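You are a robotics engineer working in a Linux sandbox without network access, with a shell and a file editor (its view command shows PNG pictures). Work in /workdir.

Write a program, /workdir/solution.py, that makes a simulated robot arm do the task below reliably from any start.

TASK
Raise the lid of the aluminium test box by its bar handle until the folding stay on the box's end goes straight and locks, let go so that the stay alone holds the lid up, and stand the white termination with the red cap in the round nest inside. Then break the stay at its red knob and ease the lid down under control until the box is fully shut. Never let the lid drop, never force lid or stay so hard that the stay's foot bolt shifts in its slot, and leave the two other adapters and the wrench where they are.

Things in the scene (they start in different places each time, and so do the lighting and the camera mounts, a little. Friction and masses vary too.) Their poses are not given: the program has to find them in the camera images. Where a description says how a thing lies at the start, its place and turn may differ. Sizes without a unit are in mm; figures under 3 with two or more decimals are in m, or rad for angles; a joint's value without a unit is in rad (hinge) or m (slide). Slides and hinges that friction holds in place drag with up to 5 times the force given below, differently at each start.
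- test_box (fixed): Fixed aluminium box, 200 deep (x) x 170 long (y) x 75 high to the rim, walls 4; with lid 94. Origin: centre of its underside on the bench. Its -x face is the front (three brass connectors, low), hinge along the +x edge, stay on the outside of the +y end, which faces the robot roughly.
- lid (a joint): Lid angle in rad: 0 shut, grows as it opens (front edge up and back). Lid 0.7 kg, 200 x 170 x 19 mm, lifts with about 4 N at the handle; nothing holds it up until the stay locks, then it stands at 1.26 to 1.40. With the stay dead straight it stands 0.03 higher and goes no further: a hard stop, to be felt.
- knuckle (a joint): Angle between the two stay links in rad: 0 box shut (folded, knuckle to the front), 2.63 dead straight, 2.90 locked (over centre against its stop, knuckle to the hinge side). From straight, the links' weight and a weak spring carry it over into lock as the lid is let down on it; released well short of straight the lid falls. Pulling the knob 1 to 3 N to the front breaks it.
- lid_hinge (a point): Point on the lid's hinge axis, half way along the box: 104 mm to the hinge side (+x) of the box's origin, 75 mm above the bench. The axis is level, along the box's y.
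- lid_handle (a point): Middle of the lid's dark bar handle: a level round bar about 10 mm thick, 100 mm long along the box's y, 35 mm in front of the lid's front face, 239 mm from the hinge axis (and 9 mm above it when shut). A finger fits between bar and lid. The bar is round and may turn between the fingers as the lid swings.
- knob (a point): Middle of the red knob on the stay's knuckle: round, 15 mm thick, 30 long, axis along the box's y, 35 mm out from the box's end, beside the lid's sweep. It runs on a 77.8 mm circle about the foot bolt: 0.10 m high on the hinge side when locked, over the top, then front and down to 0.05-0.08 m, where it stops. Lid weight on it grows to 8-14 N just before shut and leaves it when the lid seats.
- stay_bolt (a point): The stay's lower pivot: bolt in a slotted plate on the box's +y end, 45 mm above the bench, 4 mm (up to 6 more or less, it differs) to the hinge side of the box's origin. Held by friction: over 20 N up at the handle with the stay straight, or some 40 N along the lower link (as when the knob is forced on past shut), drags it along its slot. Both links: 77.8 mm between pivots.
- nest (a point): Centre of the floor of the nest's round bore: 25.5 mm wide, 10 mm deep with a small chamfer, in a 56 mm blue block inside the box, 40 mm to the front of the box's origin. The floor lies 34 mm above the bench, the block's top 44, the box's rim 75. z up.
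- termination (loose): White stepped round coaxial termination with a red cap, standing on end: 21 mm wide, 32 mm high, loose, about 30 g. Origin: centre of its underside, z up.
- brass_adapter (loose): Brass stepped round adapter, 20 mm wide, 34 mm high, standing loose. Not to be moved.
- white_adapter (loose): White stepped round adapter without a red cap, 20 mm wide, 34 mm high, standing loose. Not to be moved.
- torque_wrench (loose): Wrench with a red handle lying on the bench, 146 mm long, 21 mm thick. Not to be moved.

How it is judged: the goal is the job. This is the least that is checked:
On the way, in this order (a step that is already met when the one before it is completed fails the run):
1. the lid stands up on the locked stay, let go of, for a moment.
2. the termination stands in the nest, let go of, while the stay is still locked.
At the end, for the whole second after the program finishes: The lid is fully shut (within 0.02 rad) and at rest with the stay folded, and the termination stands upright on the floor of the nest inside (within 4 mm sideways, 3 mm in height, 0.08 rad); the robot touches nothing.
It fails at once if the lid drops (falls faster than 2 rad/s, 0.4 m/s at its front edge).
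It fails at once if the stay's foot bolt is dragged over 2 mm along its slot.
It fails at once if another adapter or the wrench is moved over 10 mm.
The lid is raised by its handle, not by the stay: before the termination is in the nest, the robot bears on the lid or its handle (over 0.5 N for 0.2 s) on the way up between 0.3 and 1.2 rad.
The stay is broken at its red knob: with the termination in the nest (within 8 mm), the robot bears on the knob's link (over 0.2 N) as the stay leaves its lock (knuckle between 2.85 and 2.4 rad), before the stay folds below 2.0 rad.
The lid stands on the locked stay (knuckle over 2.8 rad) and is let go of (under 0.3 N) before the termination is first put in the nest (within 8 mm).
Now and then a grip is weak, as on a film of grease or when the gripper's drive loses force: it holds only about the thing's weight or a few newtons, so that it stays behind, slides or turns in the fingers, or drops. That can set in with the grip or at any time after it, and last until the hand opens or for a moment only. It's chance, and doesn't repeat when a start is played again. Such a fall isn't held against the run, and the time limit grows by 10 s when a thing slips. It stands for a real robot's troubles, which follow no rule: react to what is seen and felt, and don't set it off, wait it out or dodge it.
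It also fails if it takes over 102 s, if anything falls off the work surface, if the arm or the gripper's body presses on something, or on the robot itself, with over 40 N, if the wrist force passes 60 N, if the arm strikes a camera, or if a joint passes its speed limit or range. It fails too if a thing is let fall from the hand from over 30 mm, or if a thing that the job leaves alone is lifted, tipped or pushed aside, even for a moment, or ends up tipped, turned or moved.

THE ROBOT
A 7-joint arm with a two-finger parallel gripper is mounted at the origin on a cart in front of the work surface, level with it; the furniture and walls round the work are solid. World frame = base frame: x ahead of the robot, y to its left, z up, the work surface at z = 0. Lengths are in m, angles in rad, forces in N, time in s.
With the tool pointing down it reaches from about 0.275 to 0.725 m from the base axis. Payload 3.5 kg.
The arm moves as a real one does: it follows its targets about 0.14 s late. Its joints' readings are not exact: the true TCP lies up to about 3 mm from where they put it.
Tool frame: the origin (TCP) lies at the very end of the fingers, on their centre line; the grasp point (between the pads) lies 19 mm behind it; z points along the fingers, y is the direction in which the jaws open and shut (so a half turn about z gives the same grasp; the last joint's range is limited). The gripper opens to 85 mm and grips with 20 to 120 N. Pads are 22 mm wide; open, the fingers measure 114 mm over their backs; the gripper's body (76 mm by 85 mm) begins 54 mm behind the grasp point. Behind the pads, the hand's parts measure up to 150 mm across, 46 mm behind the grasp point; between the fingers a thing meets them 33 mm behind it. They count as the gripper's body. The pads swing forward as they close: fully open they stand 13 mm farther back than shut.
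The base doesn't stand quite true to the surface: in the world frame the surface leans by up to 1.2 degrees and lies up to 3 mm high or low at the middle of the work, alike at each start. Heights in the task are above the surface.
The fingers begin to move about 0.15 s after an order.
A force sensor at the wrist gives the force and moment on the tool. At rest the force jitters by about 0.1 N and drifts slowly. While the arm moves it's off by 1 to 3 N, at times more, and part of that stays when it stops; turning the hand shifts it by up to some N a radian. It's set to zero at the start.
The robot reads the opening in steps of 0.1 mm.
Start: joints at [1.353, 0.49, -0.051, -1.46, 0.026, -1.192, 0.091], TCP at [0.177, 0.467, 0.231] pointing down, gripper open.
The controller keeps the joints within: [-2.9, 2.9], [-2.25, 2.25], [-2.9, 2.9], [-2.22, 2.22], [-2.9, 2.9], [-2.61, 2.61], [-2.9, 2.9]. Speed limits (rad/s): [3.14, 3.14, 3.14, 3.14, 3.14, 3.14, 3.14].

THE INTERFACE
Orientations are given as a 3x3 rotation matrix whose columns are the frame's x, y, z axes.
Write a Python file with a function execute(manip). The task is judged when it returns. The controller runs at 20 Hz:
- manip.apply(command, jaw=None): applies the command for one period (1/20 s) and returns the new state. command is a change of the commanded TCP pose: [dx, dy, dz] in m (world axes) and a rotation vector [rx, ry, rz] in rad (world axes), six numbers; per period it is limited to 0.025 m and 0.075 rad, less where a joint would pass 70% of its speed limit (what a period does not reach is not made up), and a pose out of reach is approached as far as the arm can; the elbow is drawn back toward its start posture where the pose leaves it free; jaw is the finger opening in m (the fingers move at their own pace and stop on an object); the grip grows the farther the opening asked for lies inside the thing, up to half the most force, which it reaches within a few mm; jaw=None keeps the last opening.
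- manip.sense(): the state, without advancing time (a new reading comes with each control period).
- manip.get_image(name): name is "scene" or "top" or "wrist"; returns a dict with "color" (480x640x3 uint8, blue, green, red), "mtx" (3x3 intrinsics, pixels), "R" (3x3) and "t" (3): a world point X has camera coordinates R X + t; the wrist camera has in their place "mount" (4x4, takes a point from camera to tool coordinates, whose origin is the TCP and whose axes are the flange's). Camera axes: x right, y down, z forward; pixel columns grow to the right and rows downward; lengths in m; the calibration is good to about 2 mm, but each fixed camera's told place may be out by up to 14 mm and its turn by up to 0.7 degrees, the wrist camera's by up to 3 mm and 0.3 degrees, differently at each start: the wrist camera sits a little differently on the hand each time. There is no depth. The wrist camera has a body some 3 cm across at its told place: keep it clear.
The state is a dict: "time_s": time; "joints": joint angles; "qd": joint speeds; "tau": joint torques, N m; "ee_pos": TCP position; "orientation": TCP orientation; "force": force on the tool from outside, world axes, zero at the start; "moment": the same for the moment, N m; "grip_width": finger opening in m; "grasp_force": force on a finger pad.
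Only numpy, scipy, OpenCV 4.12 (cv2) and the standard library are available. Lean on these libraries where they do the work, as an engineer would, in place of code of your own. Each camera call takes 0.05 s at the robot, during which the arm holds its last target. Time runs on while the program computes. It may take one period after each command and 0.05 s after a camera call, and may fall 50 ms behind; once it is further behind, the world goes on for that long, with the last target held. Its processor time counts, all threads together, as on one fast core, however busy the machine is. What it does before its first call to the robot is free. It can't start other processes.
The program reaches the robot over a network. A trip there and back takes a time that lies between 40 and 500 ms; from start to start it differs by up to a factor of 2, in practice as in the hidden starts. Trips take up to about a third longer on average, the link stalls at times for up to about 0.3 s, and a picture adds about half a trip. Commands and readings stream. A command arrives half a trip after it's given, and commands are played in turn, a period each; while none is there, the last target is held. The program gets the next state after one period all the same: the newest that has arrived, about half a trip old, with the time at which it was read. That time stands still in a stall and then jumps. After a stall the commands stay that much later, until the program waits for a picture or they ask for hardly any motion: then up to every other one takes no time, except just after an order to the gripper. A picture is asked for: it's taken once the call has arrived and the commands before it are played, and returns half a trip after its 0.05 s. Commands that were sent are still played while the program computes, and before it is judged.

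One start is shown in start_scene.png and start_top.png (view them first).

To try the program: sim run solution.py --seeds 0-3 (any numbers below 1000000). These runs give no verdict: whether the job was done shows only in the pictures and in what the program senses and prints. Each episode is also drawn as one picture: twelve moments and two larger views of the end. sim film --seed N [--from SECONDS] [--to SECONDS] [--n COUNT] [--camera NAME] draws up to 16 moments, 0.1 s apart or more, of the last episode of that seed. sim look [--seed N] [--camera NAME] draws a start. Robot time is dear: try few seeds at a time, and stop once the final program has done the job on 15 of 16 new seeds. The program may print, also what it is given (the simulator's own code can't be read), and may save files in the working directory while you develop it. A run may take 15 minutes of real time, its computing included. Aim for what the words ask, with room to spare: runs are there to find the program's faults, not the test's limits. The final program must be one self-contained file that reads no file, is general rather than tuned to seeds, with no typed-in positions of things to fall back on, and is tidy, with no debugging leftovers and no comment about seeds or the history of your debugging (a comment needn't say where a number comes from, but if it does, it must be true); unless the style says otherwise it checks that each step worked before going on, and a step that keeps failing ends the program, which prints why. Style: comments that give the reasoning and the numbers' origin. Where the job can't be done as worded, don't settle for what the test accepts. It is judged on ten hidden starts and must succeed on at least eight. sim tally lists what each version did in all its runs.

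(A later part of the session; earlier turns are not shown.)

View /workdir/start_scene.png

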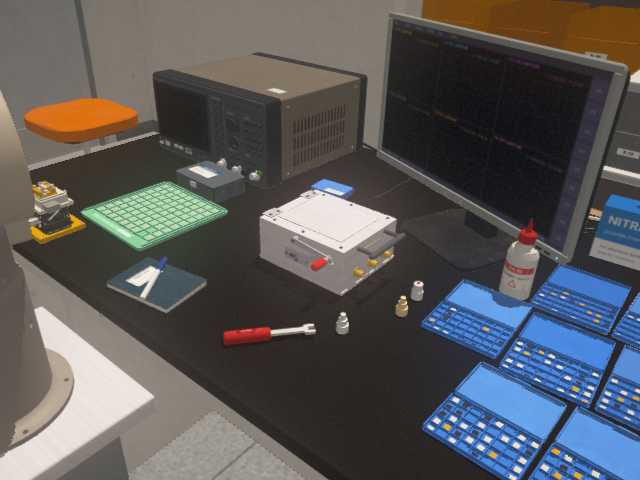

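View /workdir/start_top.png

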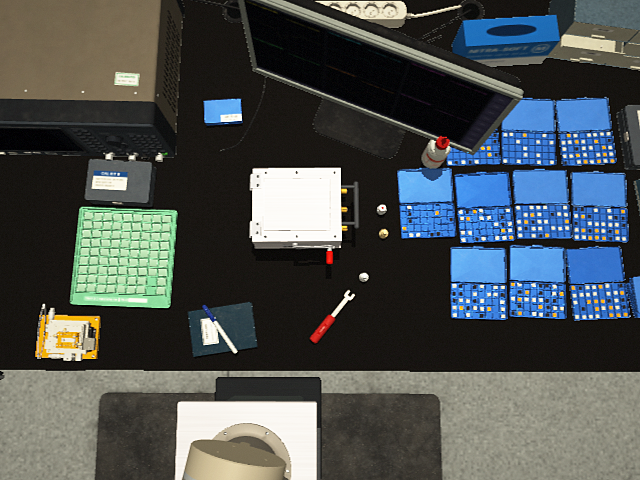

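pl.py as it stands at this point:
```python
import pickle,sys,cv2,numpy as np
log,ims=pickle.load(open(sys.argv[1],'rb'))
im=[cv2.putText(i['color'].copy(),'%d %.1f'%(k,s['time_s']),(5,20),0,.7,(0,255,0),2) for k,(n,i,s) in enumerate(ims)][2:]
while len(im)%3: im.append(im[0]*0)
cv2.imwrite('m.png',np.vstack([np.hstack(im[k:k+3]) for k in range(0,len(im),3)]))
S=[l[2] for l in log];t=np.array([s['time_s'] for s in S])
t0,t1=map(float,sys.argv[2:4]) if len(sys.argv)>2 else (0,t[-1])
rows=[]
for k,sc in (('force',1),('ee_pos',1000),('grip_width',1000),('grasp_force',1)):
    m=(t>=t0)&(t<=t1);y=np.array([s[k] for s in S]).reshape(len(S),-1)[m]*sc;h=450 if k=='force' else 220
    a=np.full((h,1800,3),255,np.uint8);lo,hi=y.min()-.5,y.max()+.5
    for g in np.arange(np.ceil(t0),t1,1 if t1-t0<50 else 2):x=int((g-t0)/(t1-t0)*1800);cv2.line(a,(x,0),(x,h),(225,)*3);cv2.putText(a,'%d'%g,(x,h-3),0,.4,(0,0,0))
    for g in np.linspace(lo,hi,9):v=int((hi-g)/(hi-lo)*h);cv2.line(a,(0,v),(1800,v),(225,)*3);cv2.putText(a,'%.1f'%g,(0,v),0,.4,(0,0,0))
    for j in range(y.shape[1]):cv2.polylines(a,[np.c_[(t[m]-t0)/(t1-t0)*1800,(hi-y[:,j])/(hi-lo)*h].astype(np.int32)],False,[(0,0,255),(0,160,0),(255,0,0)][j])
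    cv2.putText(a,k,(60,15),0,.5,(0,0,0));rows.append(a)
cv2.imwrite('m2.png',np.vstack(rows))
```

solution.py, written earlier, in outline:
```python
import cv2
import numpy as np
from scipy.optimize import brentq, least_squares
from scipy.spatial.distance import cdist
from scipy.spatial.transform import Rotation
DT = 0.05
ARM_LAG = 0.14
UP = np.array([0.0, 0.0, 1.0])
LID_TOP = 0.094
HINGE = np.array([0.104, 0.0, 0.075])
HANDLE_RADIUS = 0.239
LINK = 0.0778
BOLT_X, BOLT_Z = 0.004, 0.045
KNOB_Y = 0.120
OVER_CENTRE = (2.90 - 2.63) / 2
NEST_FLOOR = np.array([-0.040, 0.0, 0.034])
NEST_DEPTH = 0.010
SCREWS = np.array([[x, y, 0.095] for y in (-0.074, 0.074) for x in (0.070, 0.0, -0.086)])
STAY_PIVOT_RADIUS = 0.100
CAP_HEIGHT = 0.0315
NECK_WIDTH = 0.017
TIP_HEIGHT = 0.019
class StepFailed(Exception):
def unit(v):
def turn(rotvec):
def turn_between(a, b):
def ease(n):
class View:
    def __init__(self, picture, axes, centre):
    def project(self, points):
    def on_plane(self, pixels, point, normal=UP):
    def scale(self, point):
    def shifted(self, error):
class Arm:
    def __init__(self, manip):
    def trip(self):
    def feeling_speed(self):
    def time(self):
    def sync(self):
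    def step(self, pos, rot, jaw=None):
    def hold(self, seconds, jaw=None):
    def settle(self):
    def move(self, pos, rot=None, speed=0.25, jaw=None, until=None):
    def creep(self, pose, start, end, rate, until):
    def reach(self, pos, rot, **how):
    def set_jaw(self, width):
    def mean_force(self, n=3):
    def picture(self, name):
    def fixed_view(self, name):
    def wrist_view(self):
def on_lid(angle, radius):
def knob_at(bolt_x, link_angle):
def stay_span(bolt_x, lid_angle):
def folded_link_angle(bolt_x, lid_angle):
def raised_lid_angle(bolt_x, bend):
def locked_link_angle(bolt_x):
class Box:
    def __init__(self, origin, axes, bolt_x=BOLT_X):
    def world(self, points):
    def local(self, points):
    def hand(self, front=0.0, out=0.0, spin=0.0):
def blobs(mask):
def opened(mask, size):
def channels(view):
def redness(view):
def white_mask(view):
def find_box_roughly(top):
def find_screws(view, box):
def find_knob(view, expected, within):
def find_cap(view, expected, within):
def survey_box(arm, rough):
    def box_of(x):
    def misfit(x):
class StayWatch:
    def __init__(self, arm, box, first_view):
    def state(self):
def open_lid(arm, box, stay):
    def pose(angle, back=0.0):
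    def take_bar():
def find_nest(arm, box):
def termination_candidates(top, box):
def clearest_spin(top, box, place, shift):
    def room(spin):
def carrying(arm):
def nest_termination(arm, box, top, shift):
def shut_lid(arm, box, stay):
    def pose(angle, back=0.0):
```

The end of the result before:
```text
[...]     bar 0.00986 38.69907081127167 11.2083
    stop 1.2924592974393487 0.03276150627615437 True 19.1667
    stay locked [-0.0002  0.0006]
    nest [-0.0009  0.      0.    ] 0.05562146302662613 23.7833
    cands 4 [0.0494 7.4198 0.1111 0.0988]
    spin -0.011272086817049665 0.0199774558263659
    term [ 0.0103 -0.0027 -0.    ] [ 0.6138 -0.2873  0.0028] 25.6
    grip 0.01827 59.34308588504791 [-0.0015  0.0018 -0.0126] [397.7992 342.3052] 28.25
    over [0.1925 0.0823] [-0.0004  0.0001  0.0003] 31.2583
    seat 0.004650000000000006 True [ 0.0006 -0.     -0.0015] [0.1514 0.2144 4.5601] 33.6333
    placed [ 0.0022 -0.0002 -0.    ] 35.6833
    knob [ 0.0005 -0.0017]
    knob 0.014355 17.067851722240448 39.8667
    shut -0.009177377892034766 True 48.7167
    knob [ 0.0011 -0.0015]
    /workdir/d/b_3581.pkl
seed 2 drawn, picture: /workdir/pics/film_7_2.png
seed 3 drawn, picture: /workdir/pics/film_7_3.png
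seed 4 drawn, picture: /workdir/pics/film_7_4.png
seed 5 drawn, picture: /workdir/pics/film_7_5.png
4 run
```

```bash
cd /workdir; python3 pl.py d/b_3969.pkl 26 33; cp m.png m3.png; cp m2.png m4.png; python3 pl.py d/b_3581.pkl 9 52
```

View /workdir/m2.png

View /workdir/m.png

View /workdir/m3.png

View /workdir/m4.png

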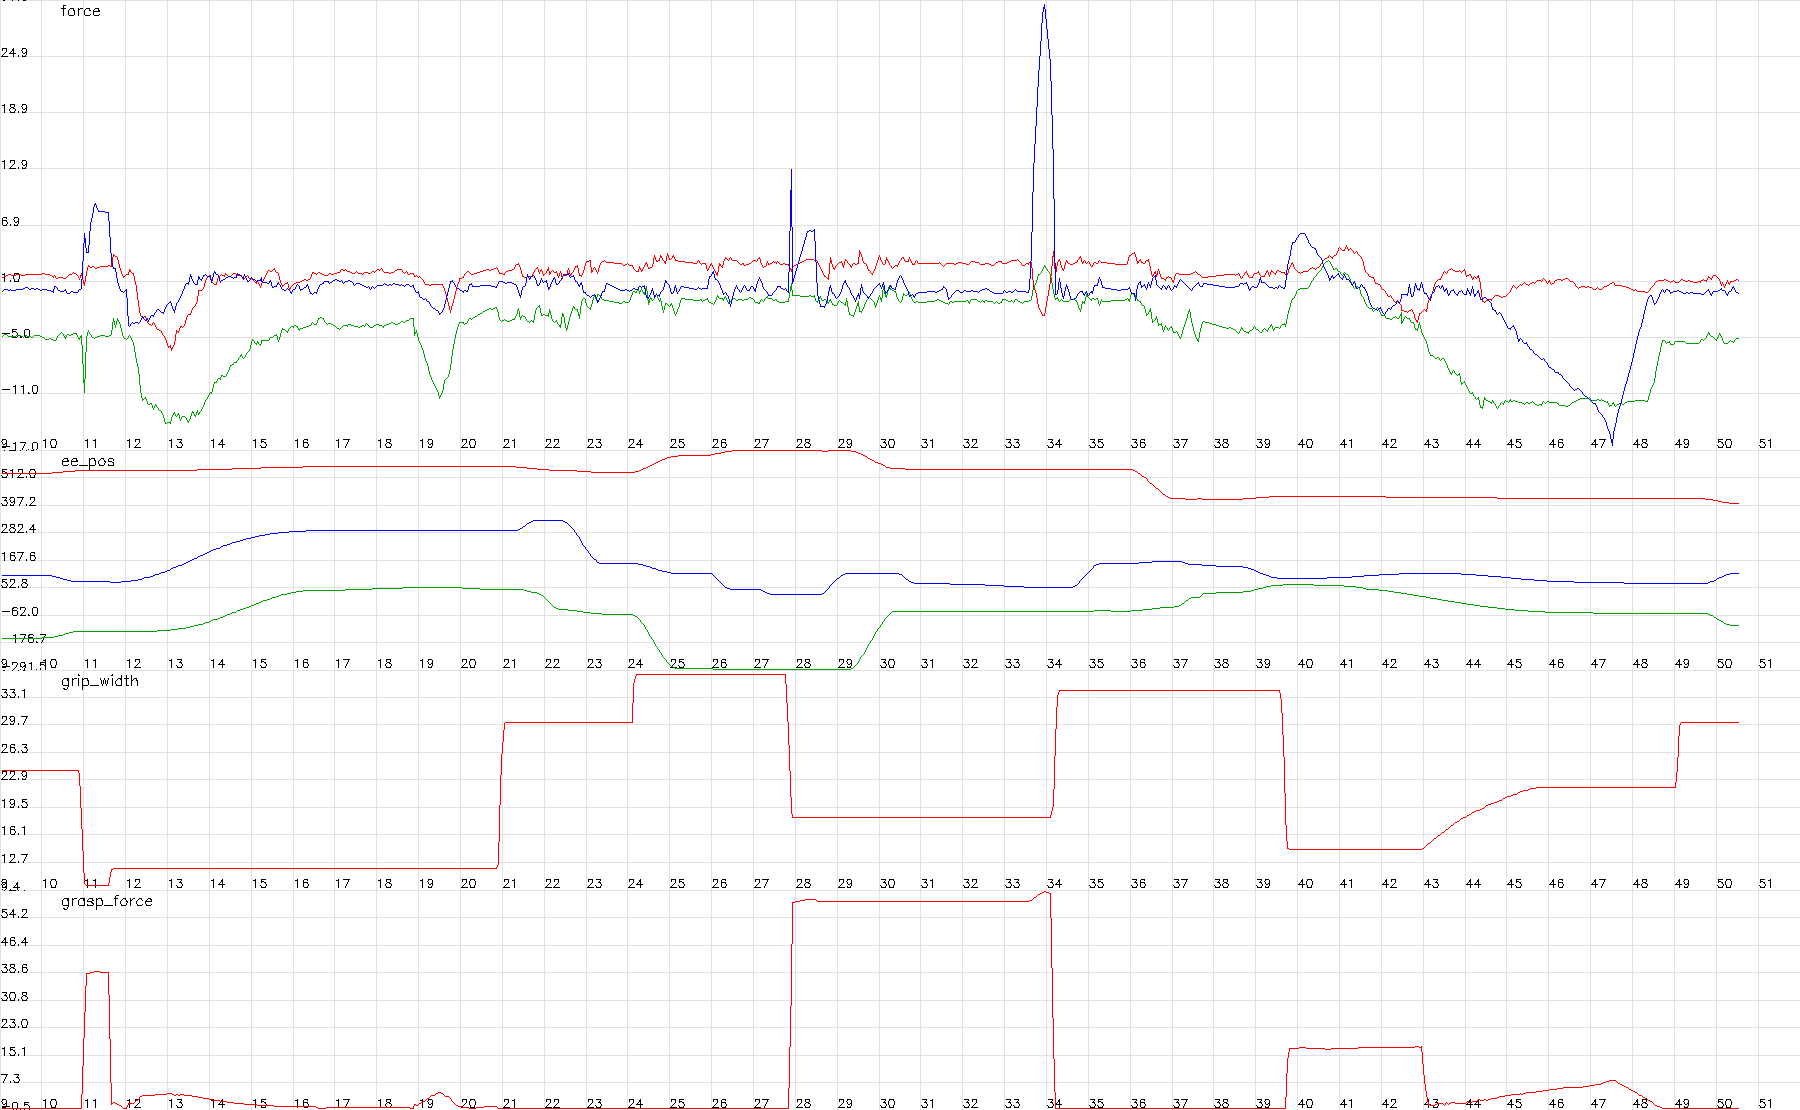

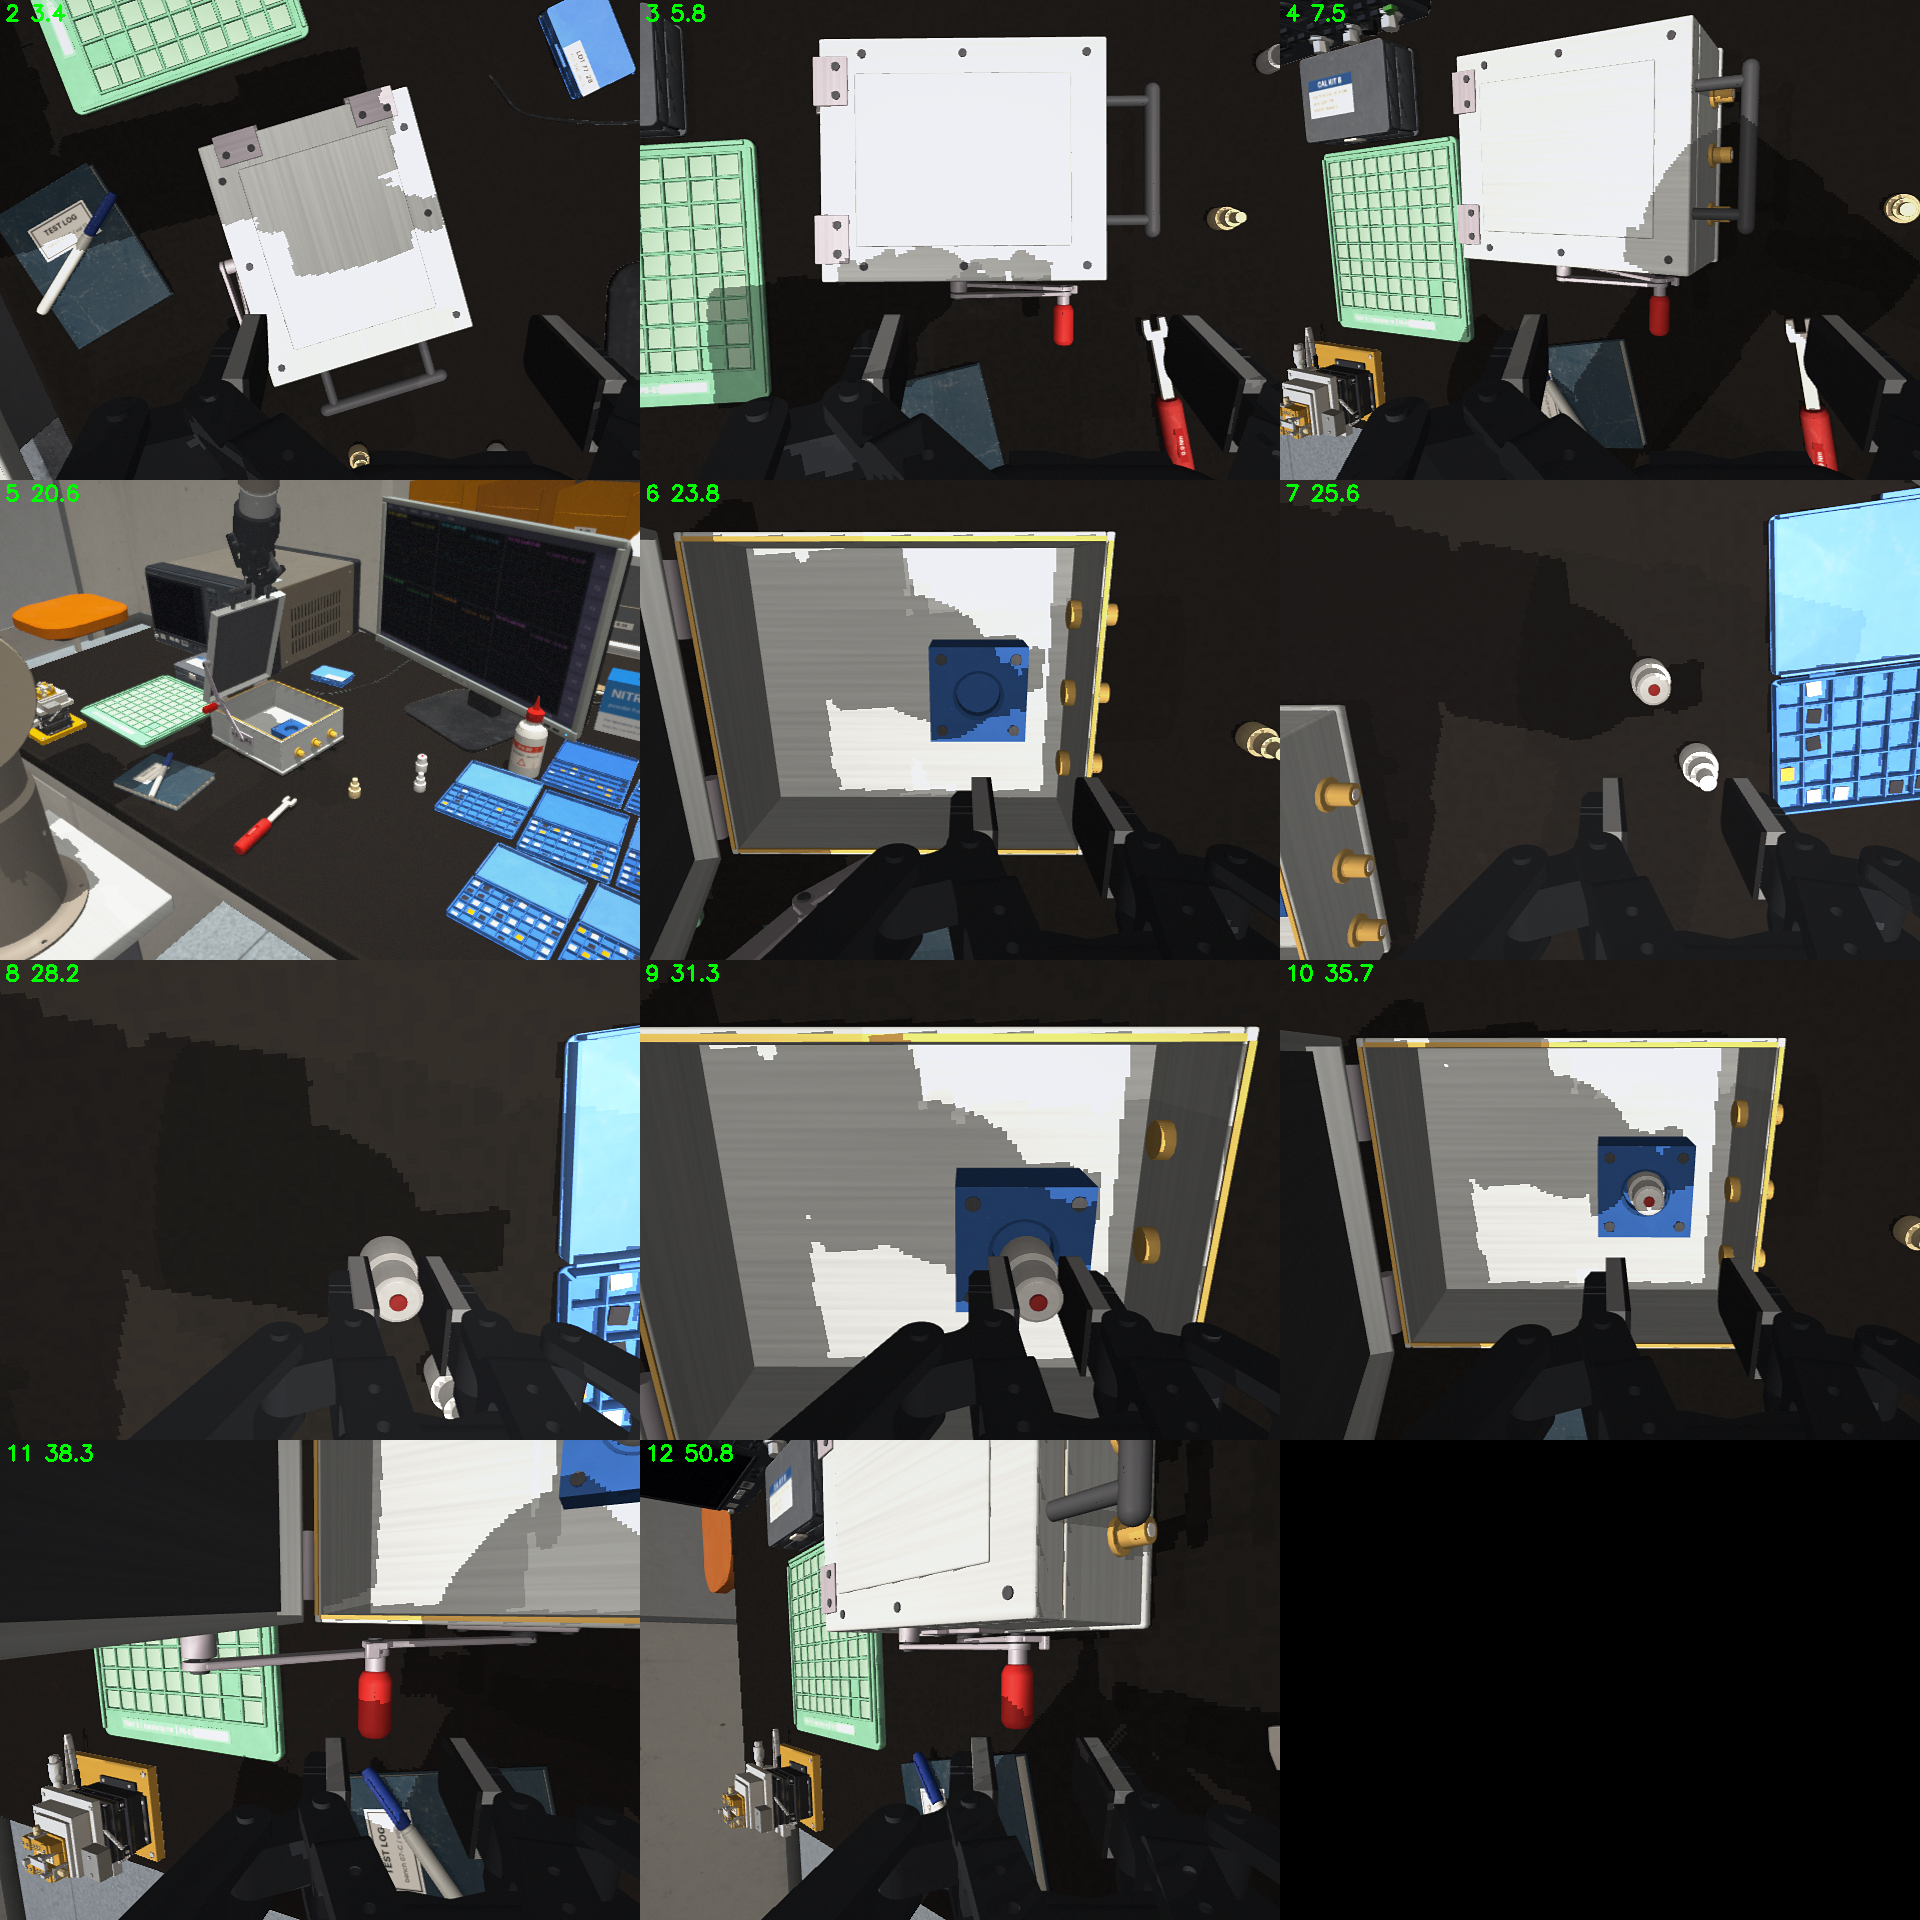

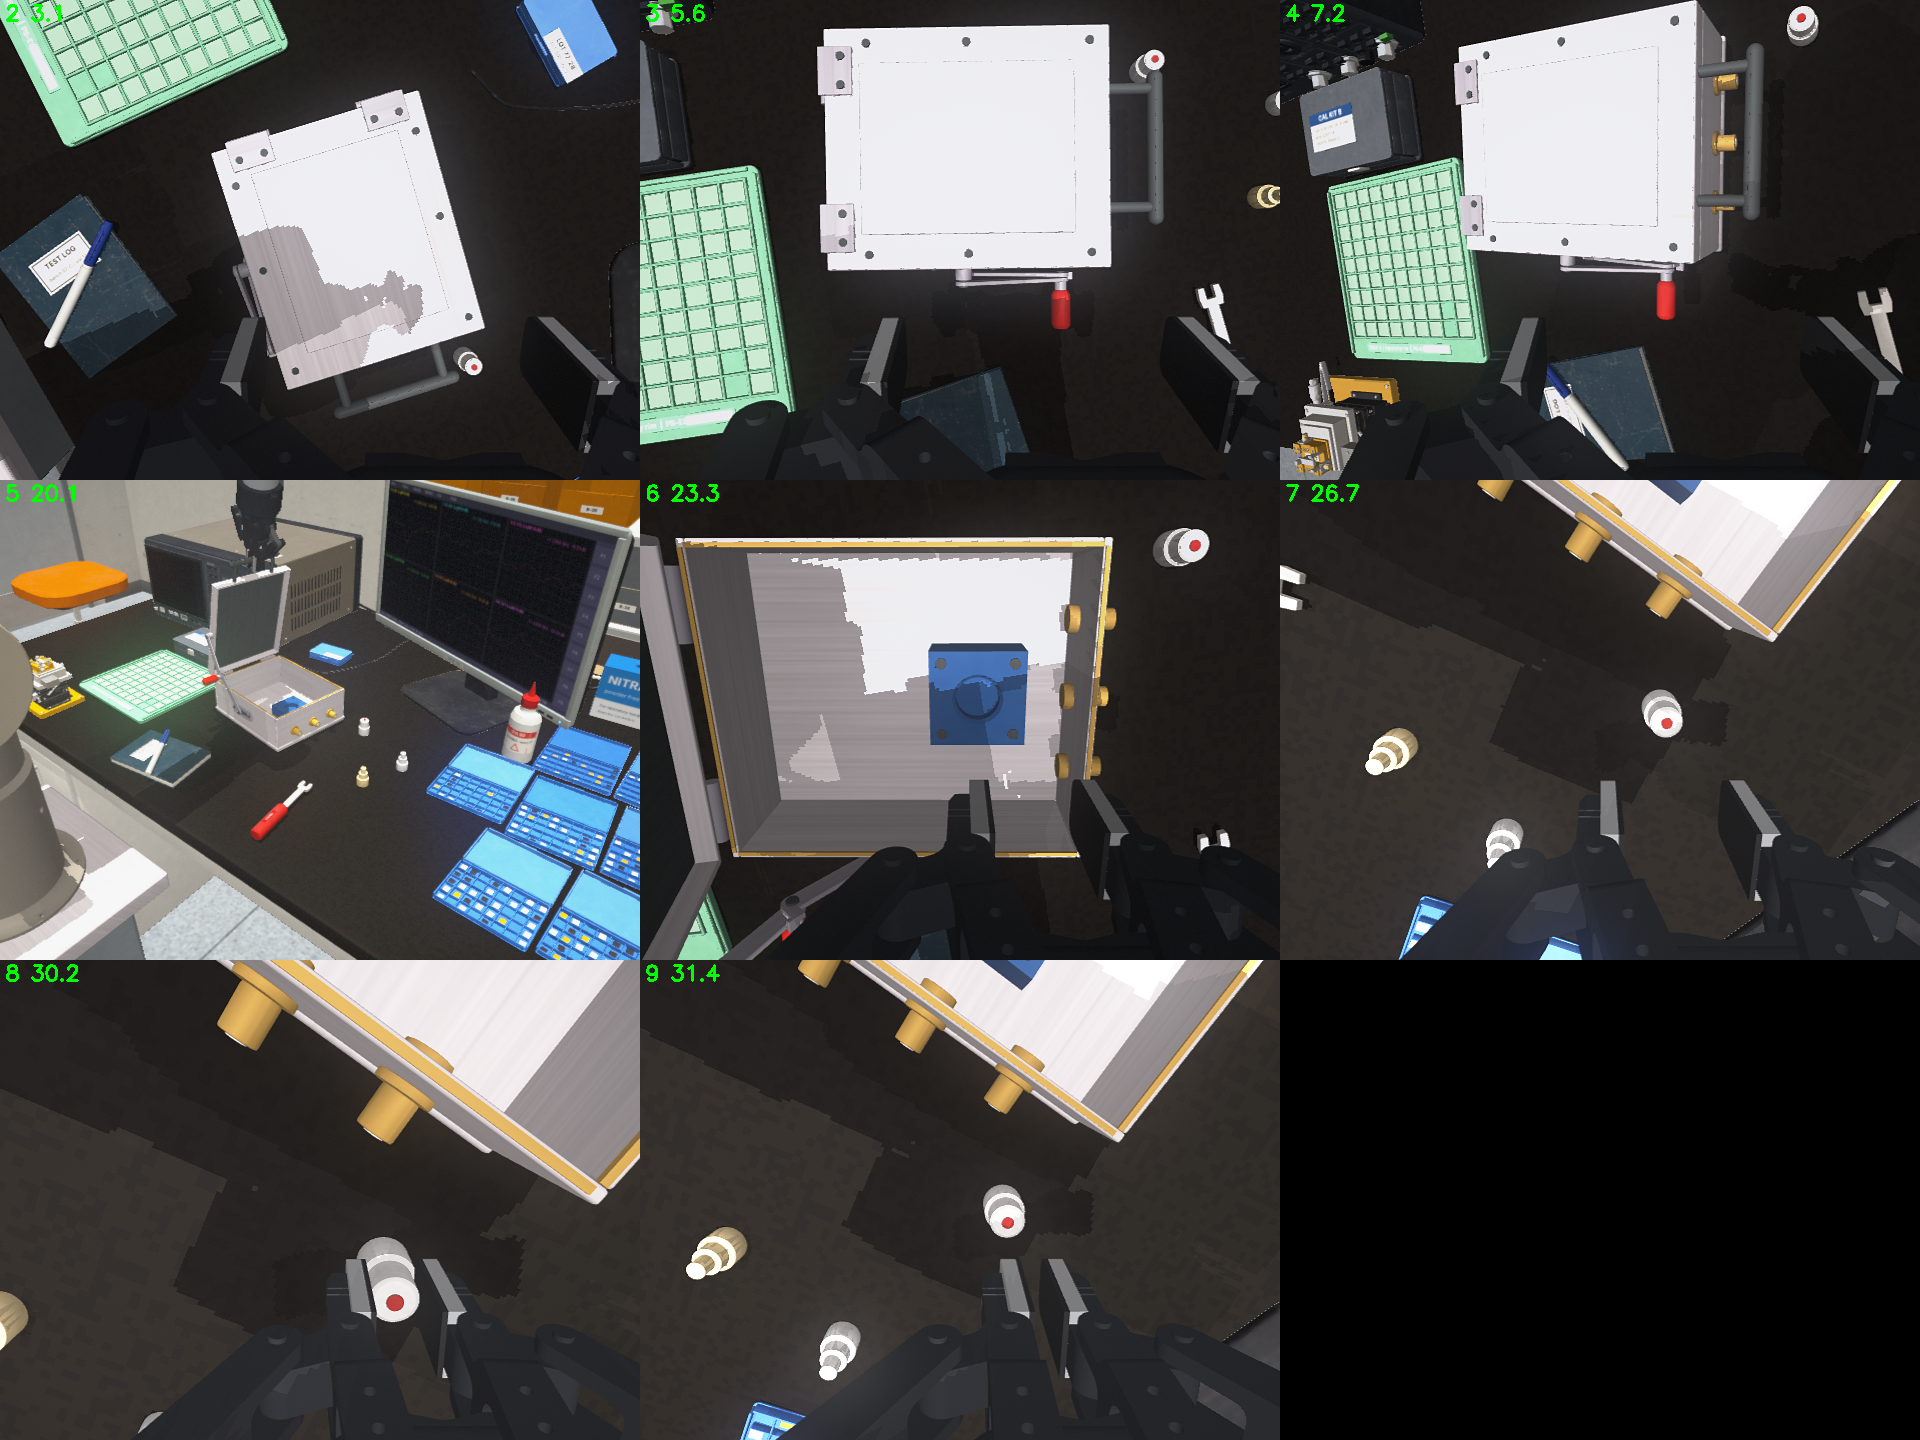

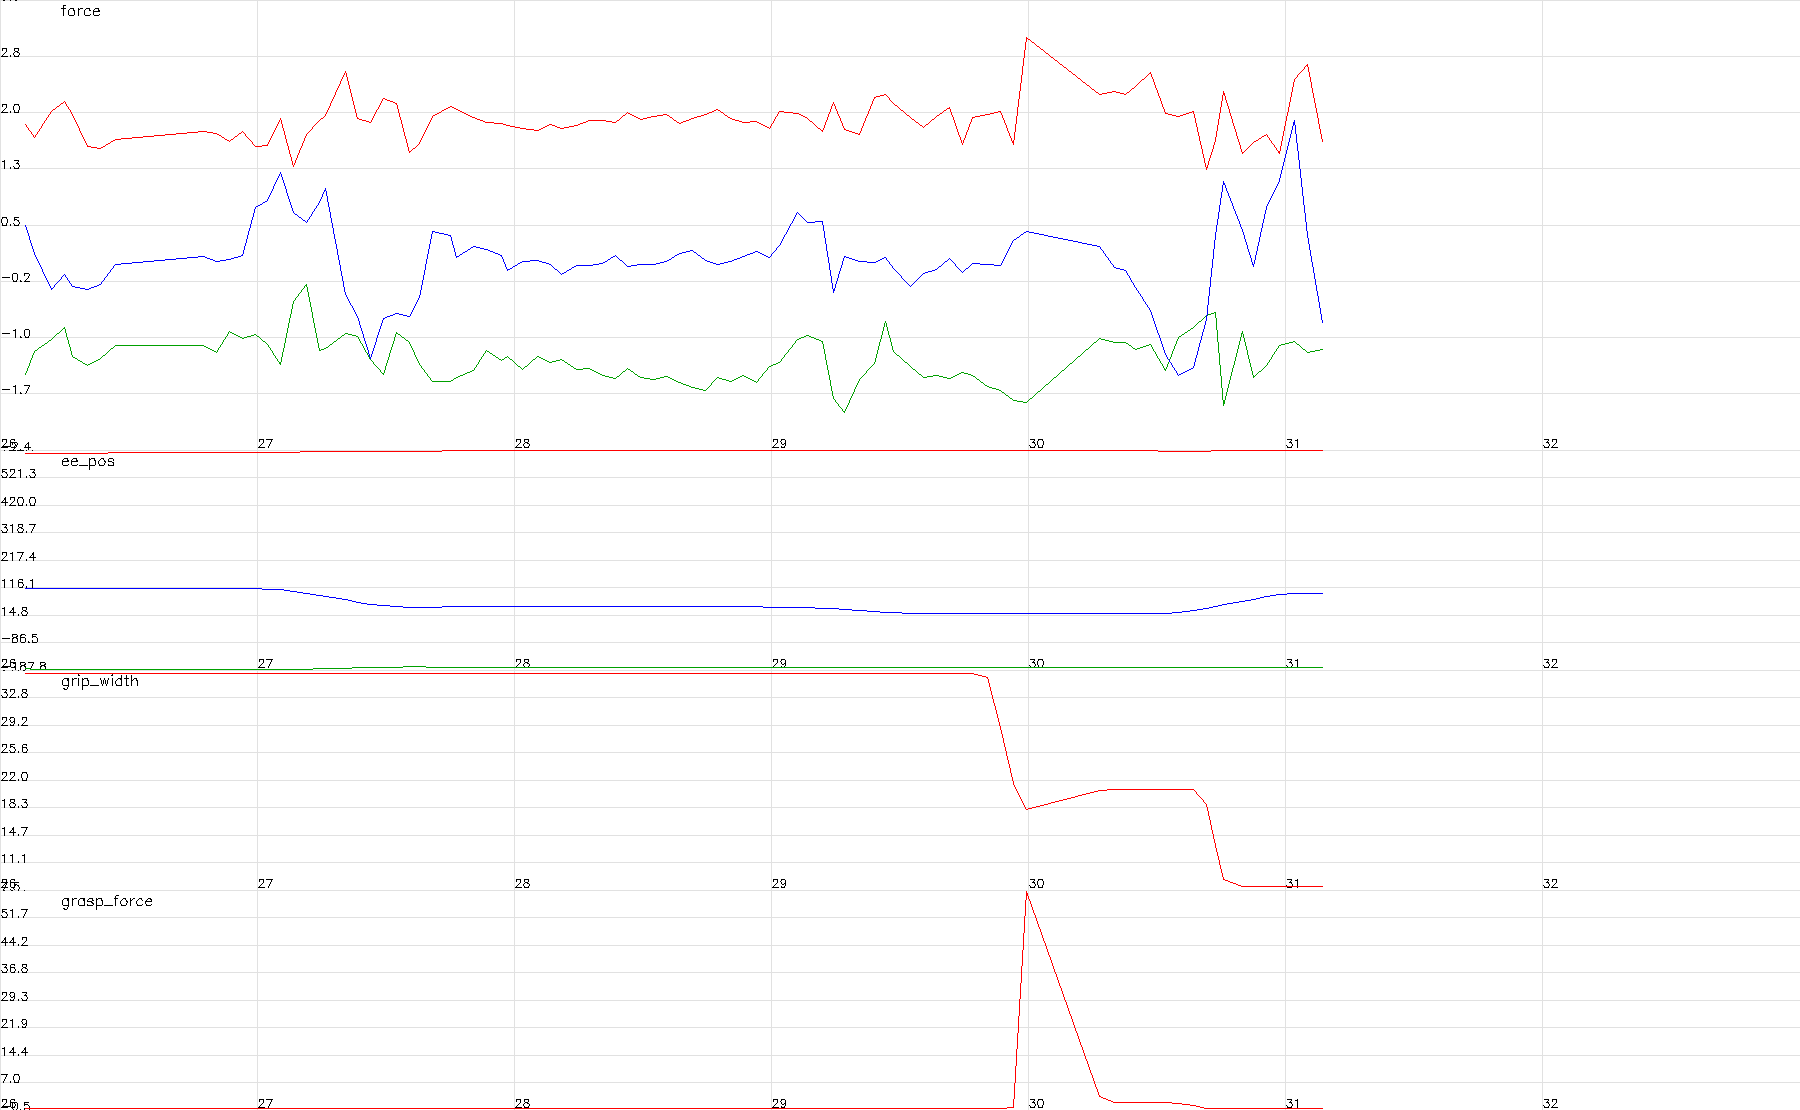

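```bash
cd /workdir; cat > an.py <<'E'
from solution import *
import pickle,sys
np.set_printoptions(precision=2,suppress=True,linewidth=170)
class A:
    trip=0;time=0
    def __init__(s,ims): s.ims=ims;s.k=2;s.mount_error=np.zeros(6)
    def move(s,*a,**k):pass
    def v(s,k):
        n,i,st=s.ims[k]
        if n!='wrist':return View(i,i['R'].T,-i['R'].T@i['t'])
        M=i['mount'];return View(i,st['orientation']@M[:3,:3],st['ee_pos']+st['orientation']@M[:3,3]).shifted(s.mount_error)
    def wrist_view(s): s.k+=1;return s.v(s.k-1)
if __name__=='__main__':
  out=[]
  for f in sys.argv[1:]:
    log,ims=pickle.load(open(f,'rb'));a=A(ims);box=survey_box(a,find_box_roughly(a.v(0)));row=[]
    print(ims[2][1]['mtx'].ravel(),ims[2][1]['mount'][:3,3]*1000)
    top=box.world(NEST_FLOOR+.01*UP)
    for k in (6,9,10):
        v=a.v(k);S=8;x,y=np.meshgrid(np.arange(600),np.arange(600))
        P=box.world(np.dstack([-.04-(x-300)/S/1000,(y-300)/S/1000,x*0+.044]));m=v.project(P).astype(np.float32)
        im=cv2.remap(v.color,m,None,cv2.INTER_CUBIC);cv2.rectangle(im,(76,76),(524,524),(0,255,0));cv2.circle(im,(300,300),102,(0,255,0))
        if k>6:
          for r,z in((.0105,0),(.0105,.016),(.009,.03),(.003,.0315)):
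            t=np.linspace(0,6.28,30);Q=box.world(NEST_FLOOR+np.c_[r*np.cos(t),r*np.sin(t),t*0+z+(.016 if k==9 else 0)])
            for q in box.local(v.on_plane(v.project(Q),top,box.up)):cv2.circle(im,(int(300-(q[0]+.04)*8000),int(300+q[1]*8000)),1,(0,255,255),-1)
        row.append(im)
    out.append(np.hstack(row))
    for k in (6,7,8,9,10):print(k,ims[k][2]['qd']*100)
  cv2.imwrite('m.png',np.vstack(out))
  for c,j,s in log:
    if 33.3<s['time_s']<34.8:print(s['time_s'],np.array(c[:3])*1000,j,(s['ee_pos']-top)*1000,s['force'],s['grip_width'])
E
python3 an.py d/b_6821.pkl d/b_6701.pkl d/b_3581.pkl
```

View /workdir/m.png

```text
survey [(6, False), (6, True), (6, True)] [-0.01 -0.01  0.   -0.    0.   -0.    0.   -0.   -0.    0.    0.   -0.    0.  ] 0.4976394052701554 [ 0.57 -0.03  0.  ] -0.1684916014266534 0
[447.8    0.   321.7    0.   447.8  238.54   0.     0.     1.  ] [  78.85  -22.2  -143.74]
6 [ 0.37 -0.37 -0.27  0.31 -0.07  0.02 -0.03]
7 [-0.29  0.1   0.09  0.33 -0.33  0.07 -0.03]
8 [ 0.07  0.05 -0.06  0.   -0.06  0.11  0.02]
9 [ 0.07  0.26 -0.19 -0.3   0.08  0.25 -0.11]
10 [ 0.   -0.22  0.14  0.57 -0.48 -0.01  0.07]
survey [(6, False), (5, True), (6, True)] [-0.    0.01  0.   -0.    0.   -0.   -0.   -0.    0.    0.    0.   -0.    0.  ] 0.49936841899133644 [ 0.56 -0.05  0.  ] 0.032609749662516646 0
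[447.8    0.   321.7    0.   447.8  238.54   0.     0.     1.  ] [  78.85  -22.21 -143.75]
6 [ 0.17 -0.2   0.05 -0.24 -0.2   0.    0.13]
7 [ 2.78  1.55 -4.21  1.97  2.58 -1.2  -2.37]
8 [ 0.63  0.34 -1.01  0.74  0.97 -0.19 -0.79]
9 [-1.94 -2.02  3.76 -2.11 -3.27  0.7   2.2 ]
10 [-0.57 -1.07  0.96  0.14 -0.7  -0.14  0.38]
survey [(6, False), (6, True), (6, True)] [ 0.    0.    0.   -0.    0.    0.01 -0.01 -0.    0.    0.   -0.   -0.    0.  ] 0.5083431080974993 [ 0.55 -0.01  0.  ] -0.0887279131829502 0
[447.8    0.   321.7    0.   447.8  238.54   0.     0.     1.  ] [  78.85  -22.2  -143.75]
6 [ 0.32 -0.33 -0.01  0.14 -0.33 -0.05  0.03]
7 [-1.13 -0.63  0.31  0.12 -0.63 -0.09  1.07]
8 [-0.34 -0.1   0.2   0.   -0.12  0.06  0.16]
9 [ 0.21 -0.12 -0.38  0.14  0.13  0.15 -0.21]
10 [-0.12  0.38  0.29  0.03 -0.06  0.03  0.1 ]
33.3083 [-0.   -0.   -0.45] None [ 1.98  0.92 10.05] [ 3.26 -1.09 -0.09] 0.01827
33.3667 [-0.   -0.   -0.45] None [1.95 0.92 9.52] [ 2.93 -1.24 -0.07] 0.01827
33.4167 [-0.   -0.   -0.45] None [1.94 0.92 9.06] [ 2.68 -1.41 -0.11] 0.01827
33.4667 [-0.   -0.   -0.45] None [1.93 0.92 8.61] [ 2.68 -1.15 -0.17] 0.01827
33.5167 [-0.   -0.   -0.45] None [1.92 0.91 8.16] [ 2.82 -1.2  -0.21] 0.01827
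33.5667 [-0.   -0.   -0.45] None [1.92 0.91 7.7 ] [ 2.74 -1.23 -0.23] 0.01827
33.6 [-0.   -0.   -0.45] None [1.91 0.91 7.4 ] [ 3.   -1.05  0.22] 0.01827
33.6333 [-0.   -0.   -0.45] None [2.12 0.85 7.38] [ 2.95 -0.99  4.12] 0.01827
33.7 [0.   0.   0.81] None [2.24 0.79 7.32] [ 0.56  0.33 12.56] 0.01827
33.7667 [0.   0.01 1.5 ] None [2.44 0.68 7.27] [-0.44  0.79 18.45] 0.01827
33.8083 [0.   0.   0.81] None [2.55 0.61 7.24] [-1.71  1.68 22.6 ] 0.01827
33.85 [0. 0. 0.] 0.034 [2.7  0.54 7.21] [-2.12  1.84 25.54] 0.01827
33.9083 [0. 0. 0.] None [2.85 0.46 7.18] [-2.64  2.1  29.31] 0.01827
33.9417 [0. 0. 0.] None [2.86 0.45 7.17] [-2.71  2.61 30.34] 0.01827
33.9417 [0. 0. 0.] None [2.86 0.45 7.17] [-2.71  2.61 30.34] 0.01827
33.9417 [0. 0. 0.] None [2.86 0.45 7.17] [-2.71  2.61 30.34] 0.01827
34.1 [0. 0. 0.] None [2.76 0.47 7.21] [ 0.94  1.66 24.13] 0.01827
34.1583 [0. 0. 0.] None [2.68 0.5  7.06] [ 4.16 -0.1  13.11] 0.01972
34.2167 [0. 0. 0.] None [0.96 0.84 5.42] [ 1.69 -0.98 -0.49] 0.02784
34.2583 [0.   0.   1.29] None [1.18 0.92 5.63] [ 2.87 -0.75 -0.37] 0.033205
34.3167 [0.01 0.01 3.64] None [1.92 0.83 6.63] [ 3.32 -1.2   1.23] 0.03393
34.3583 [0.01 0.02 5.63] None [1.2  0.94 5.96] [ 2.51 -0.97 -0.12] 0.03393
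34.4083 [0.02 0.03 7.25] None [0.66 0.9  5.65] [ 2.12 -1.22 -0.9 ] 0.03393
34.4667 [0.02 0.03 8.51] None [1.32 0.77 6.4 ] [ 3.19 -1.22  0.57] 0.03393
34.5167 [0.02 0.03 9.42] None [0.82 0.82 6.08] [ 2.85 -1.14 -0.05] 0.03393
34.5667 [0.02 0.04 9.96] None [0.05 0.94 6.18] [ 2.7  -0.97 -0.77] 0.03393
34.5917 [ 0.02  0.04 10.14] None [-0.16  0.97  6.84] [ 2.74 -1.01 -0.97] 0.03393
34.6333 [0.02 0.04 9.96] None [-0.27  1.02  8.98] [ 2.8  -0.99 -1.02] 0.03393
34.7083 [0.02 0.03 9.42] None [ 0.07  1.04 16.47] [ 2.93 -1.11 -0.74] 0.03393
34.7583 [0.02 0.03 8.51] None [ 0.65  1.03 23.9 ] [ 3.29 -1.7  -0.38] 0.03393
```

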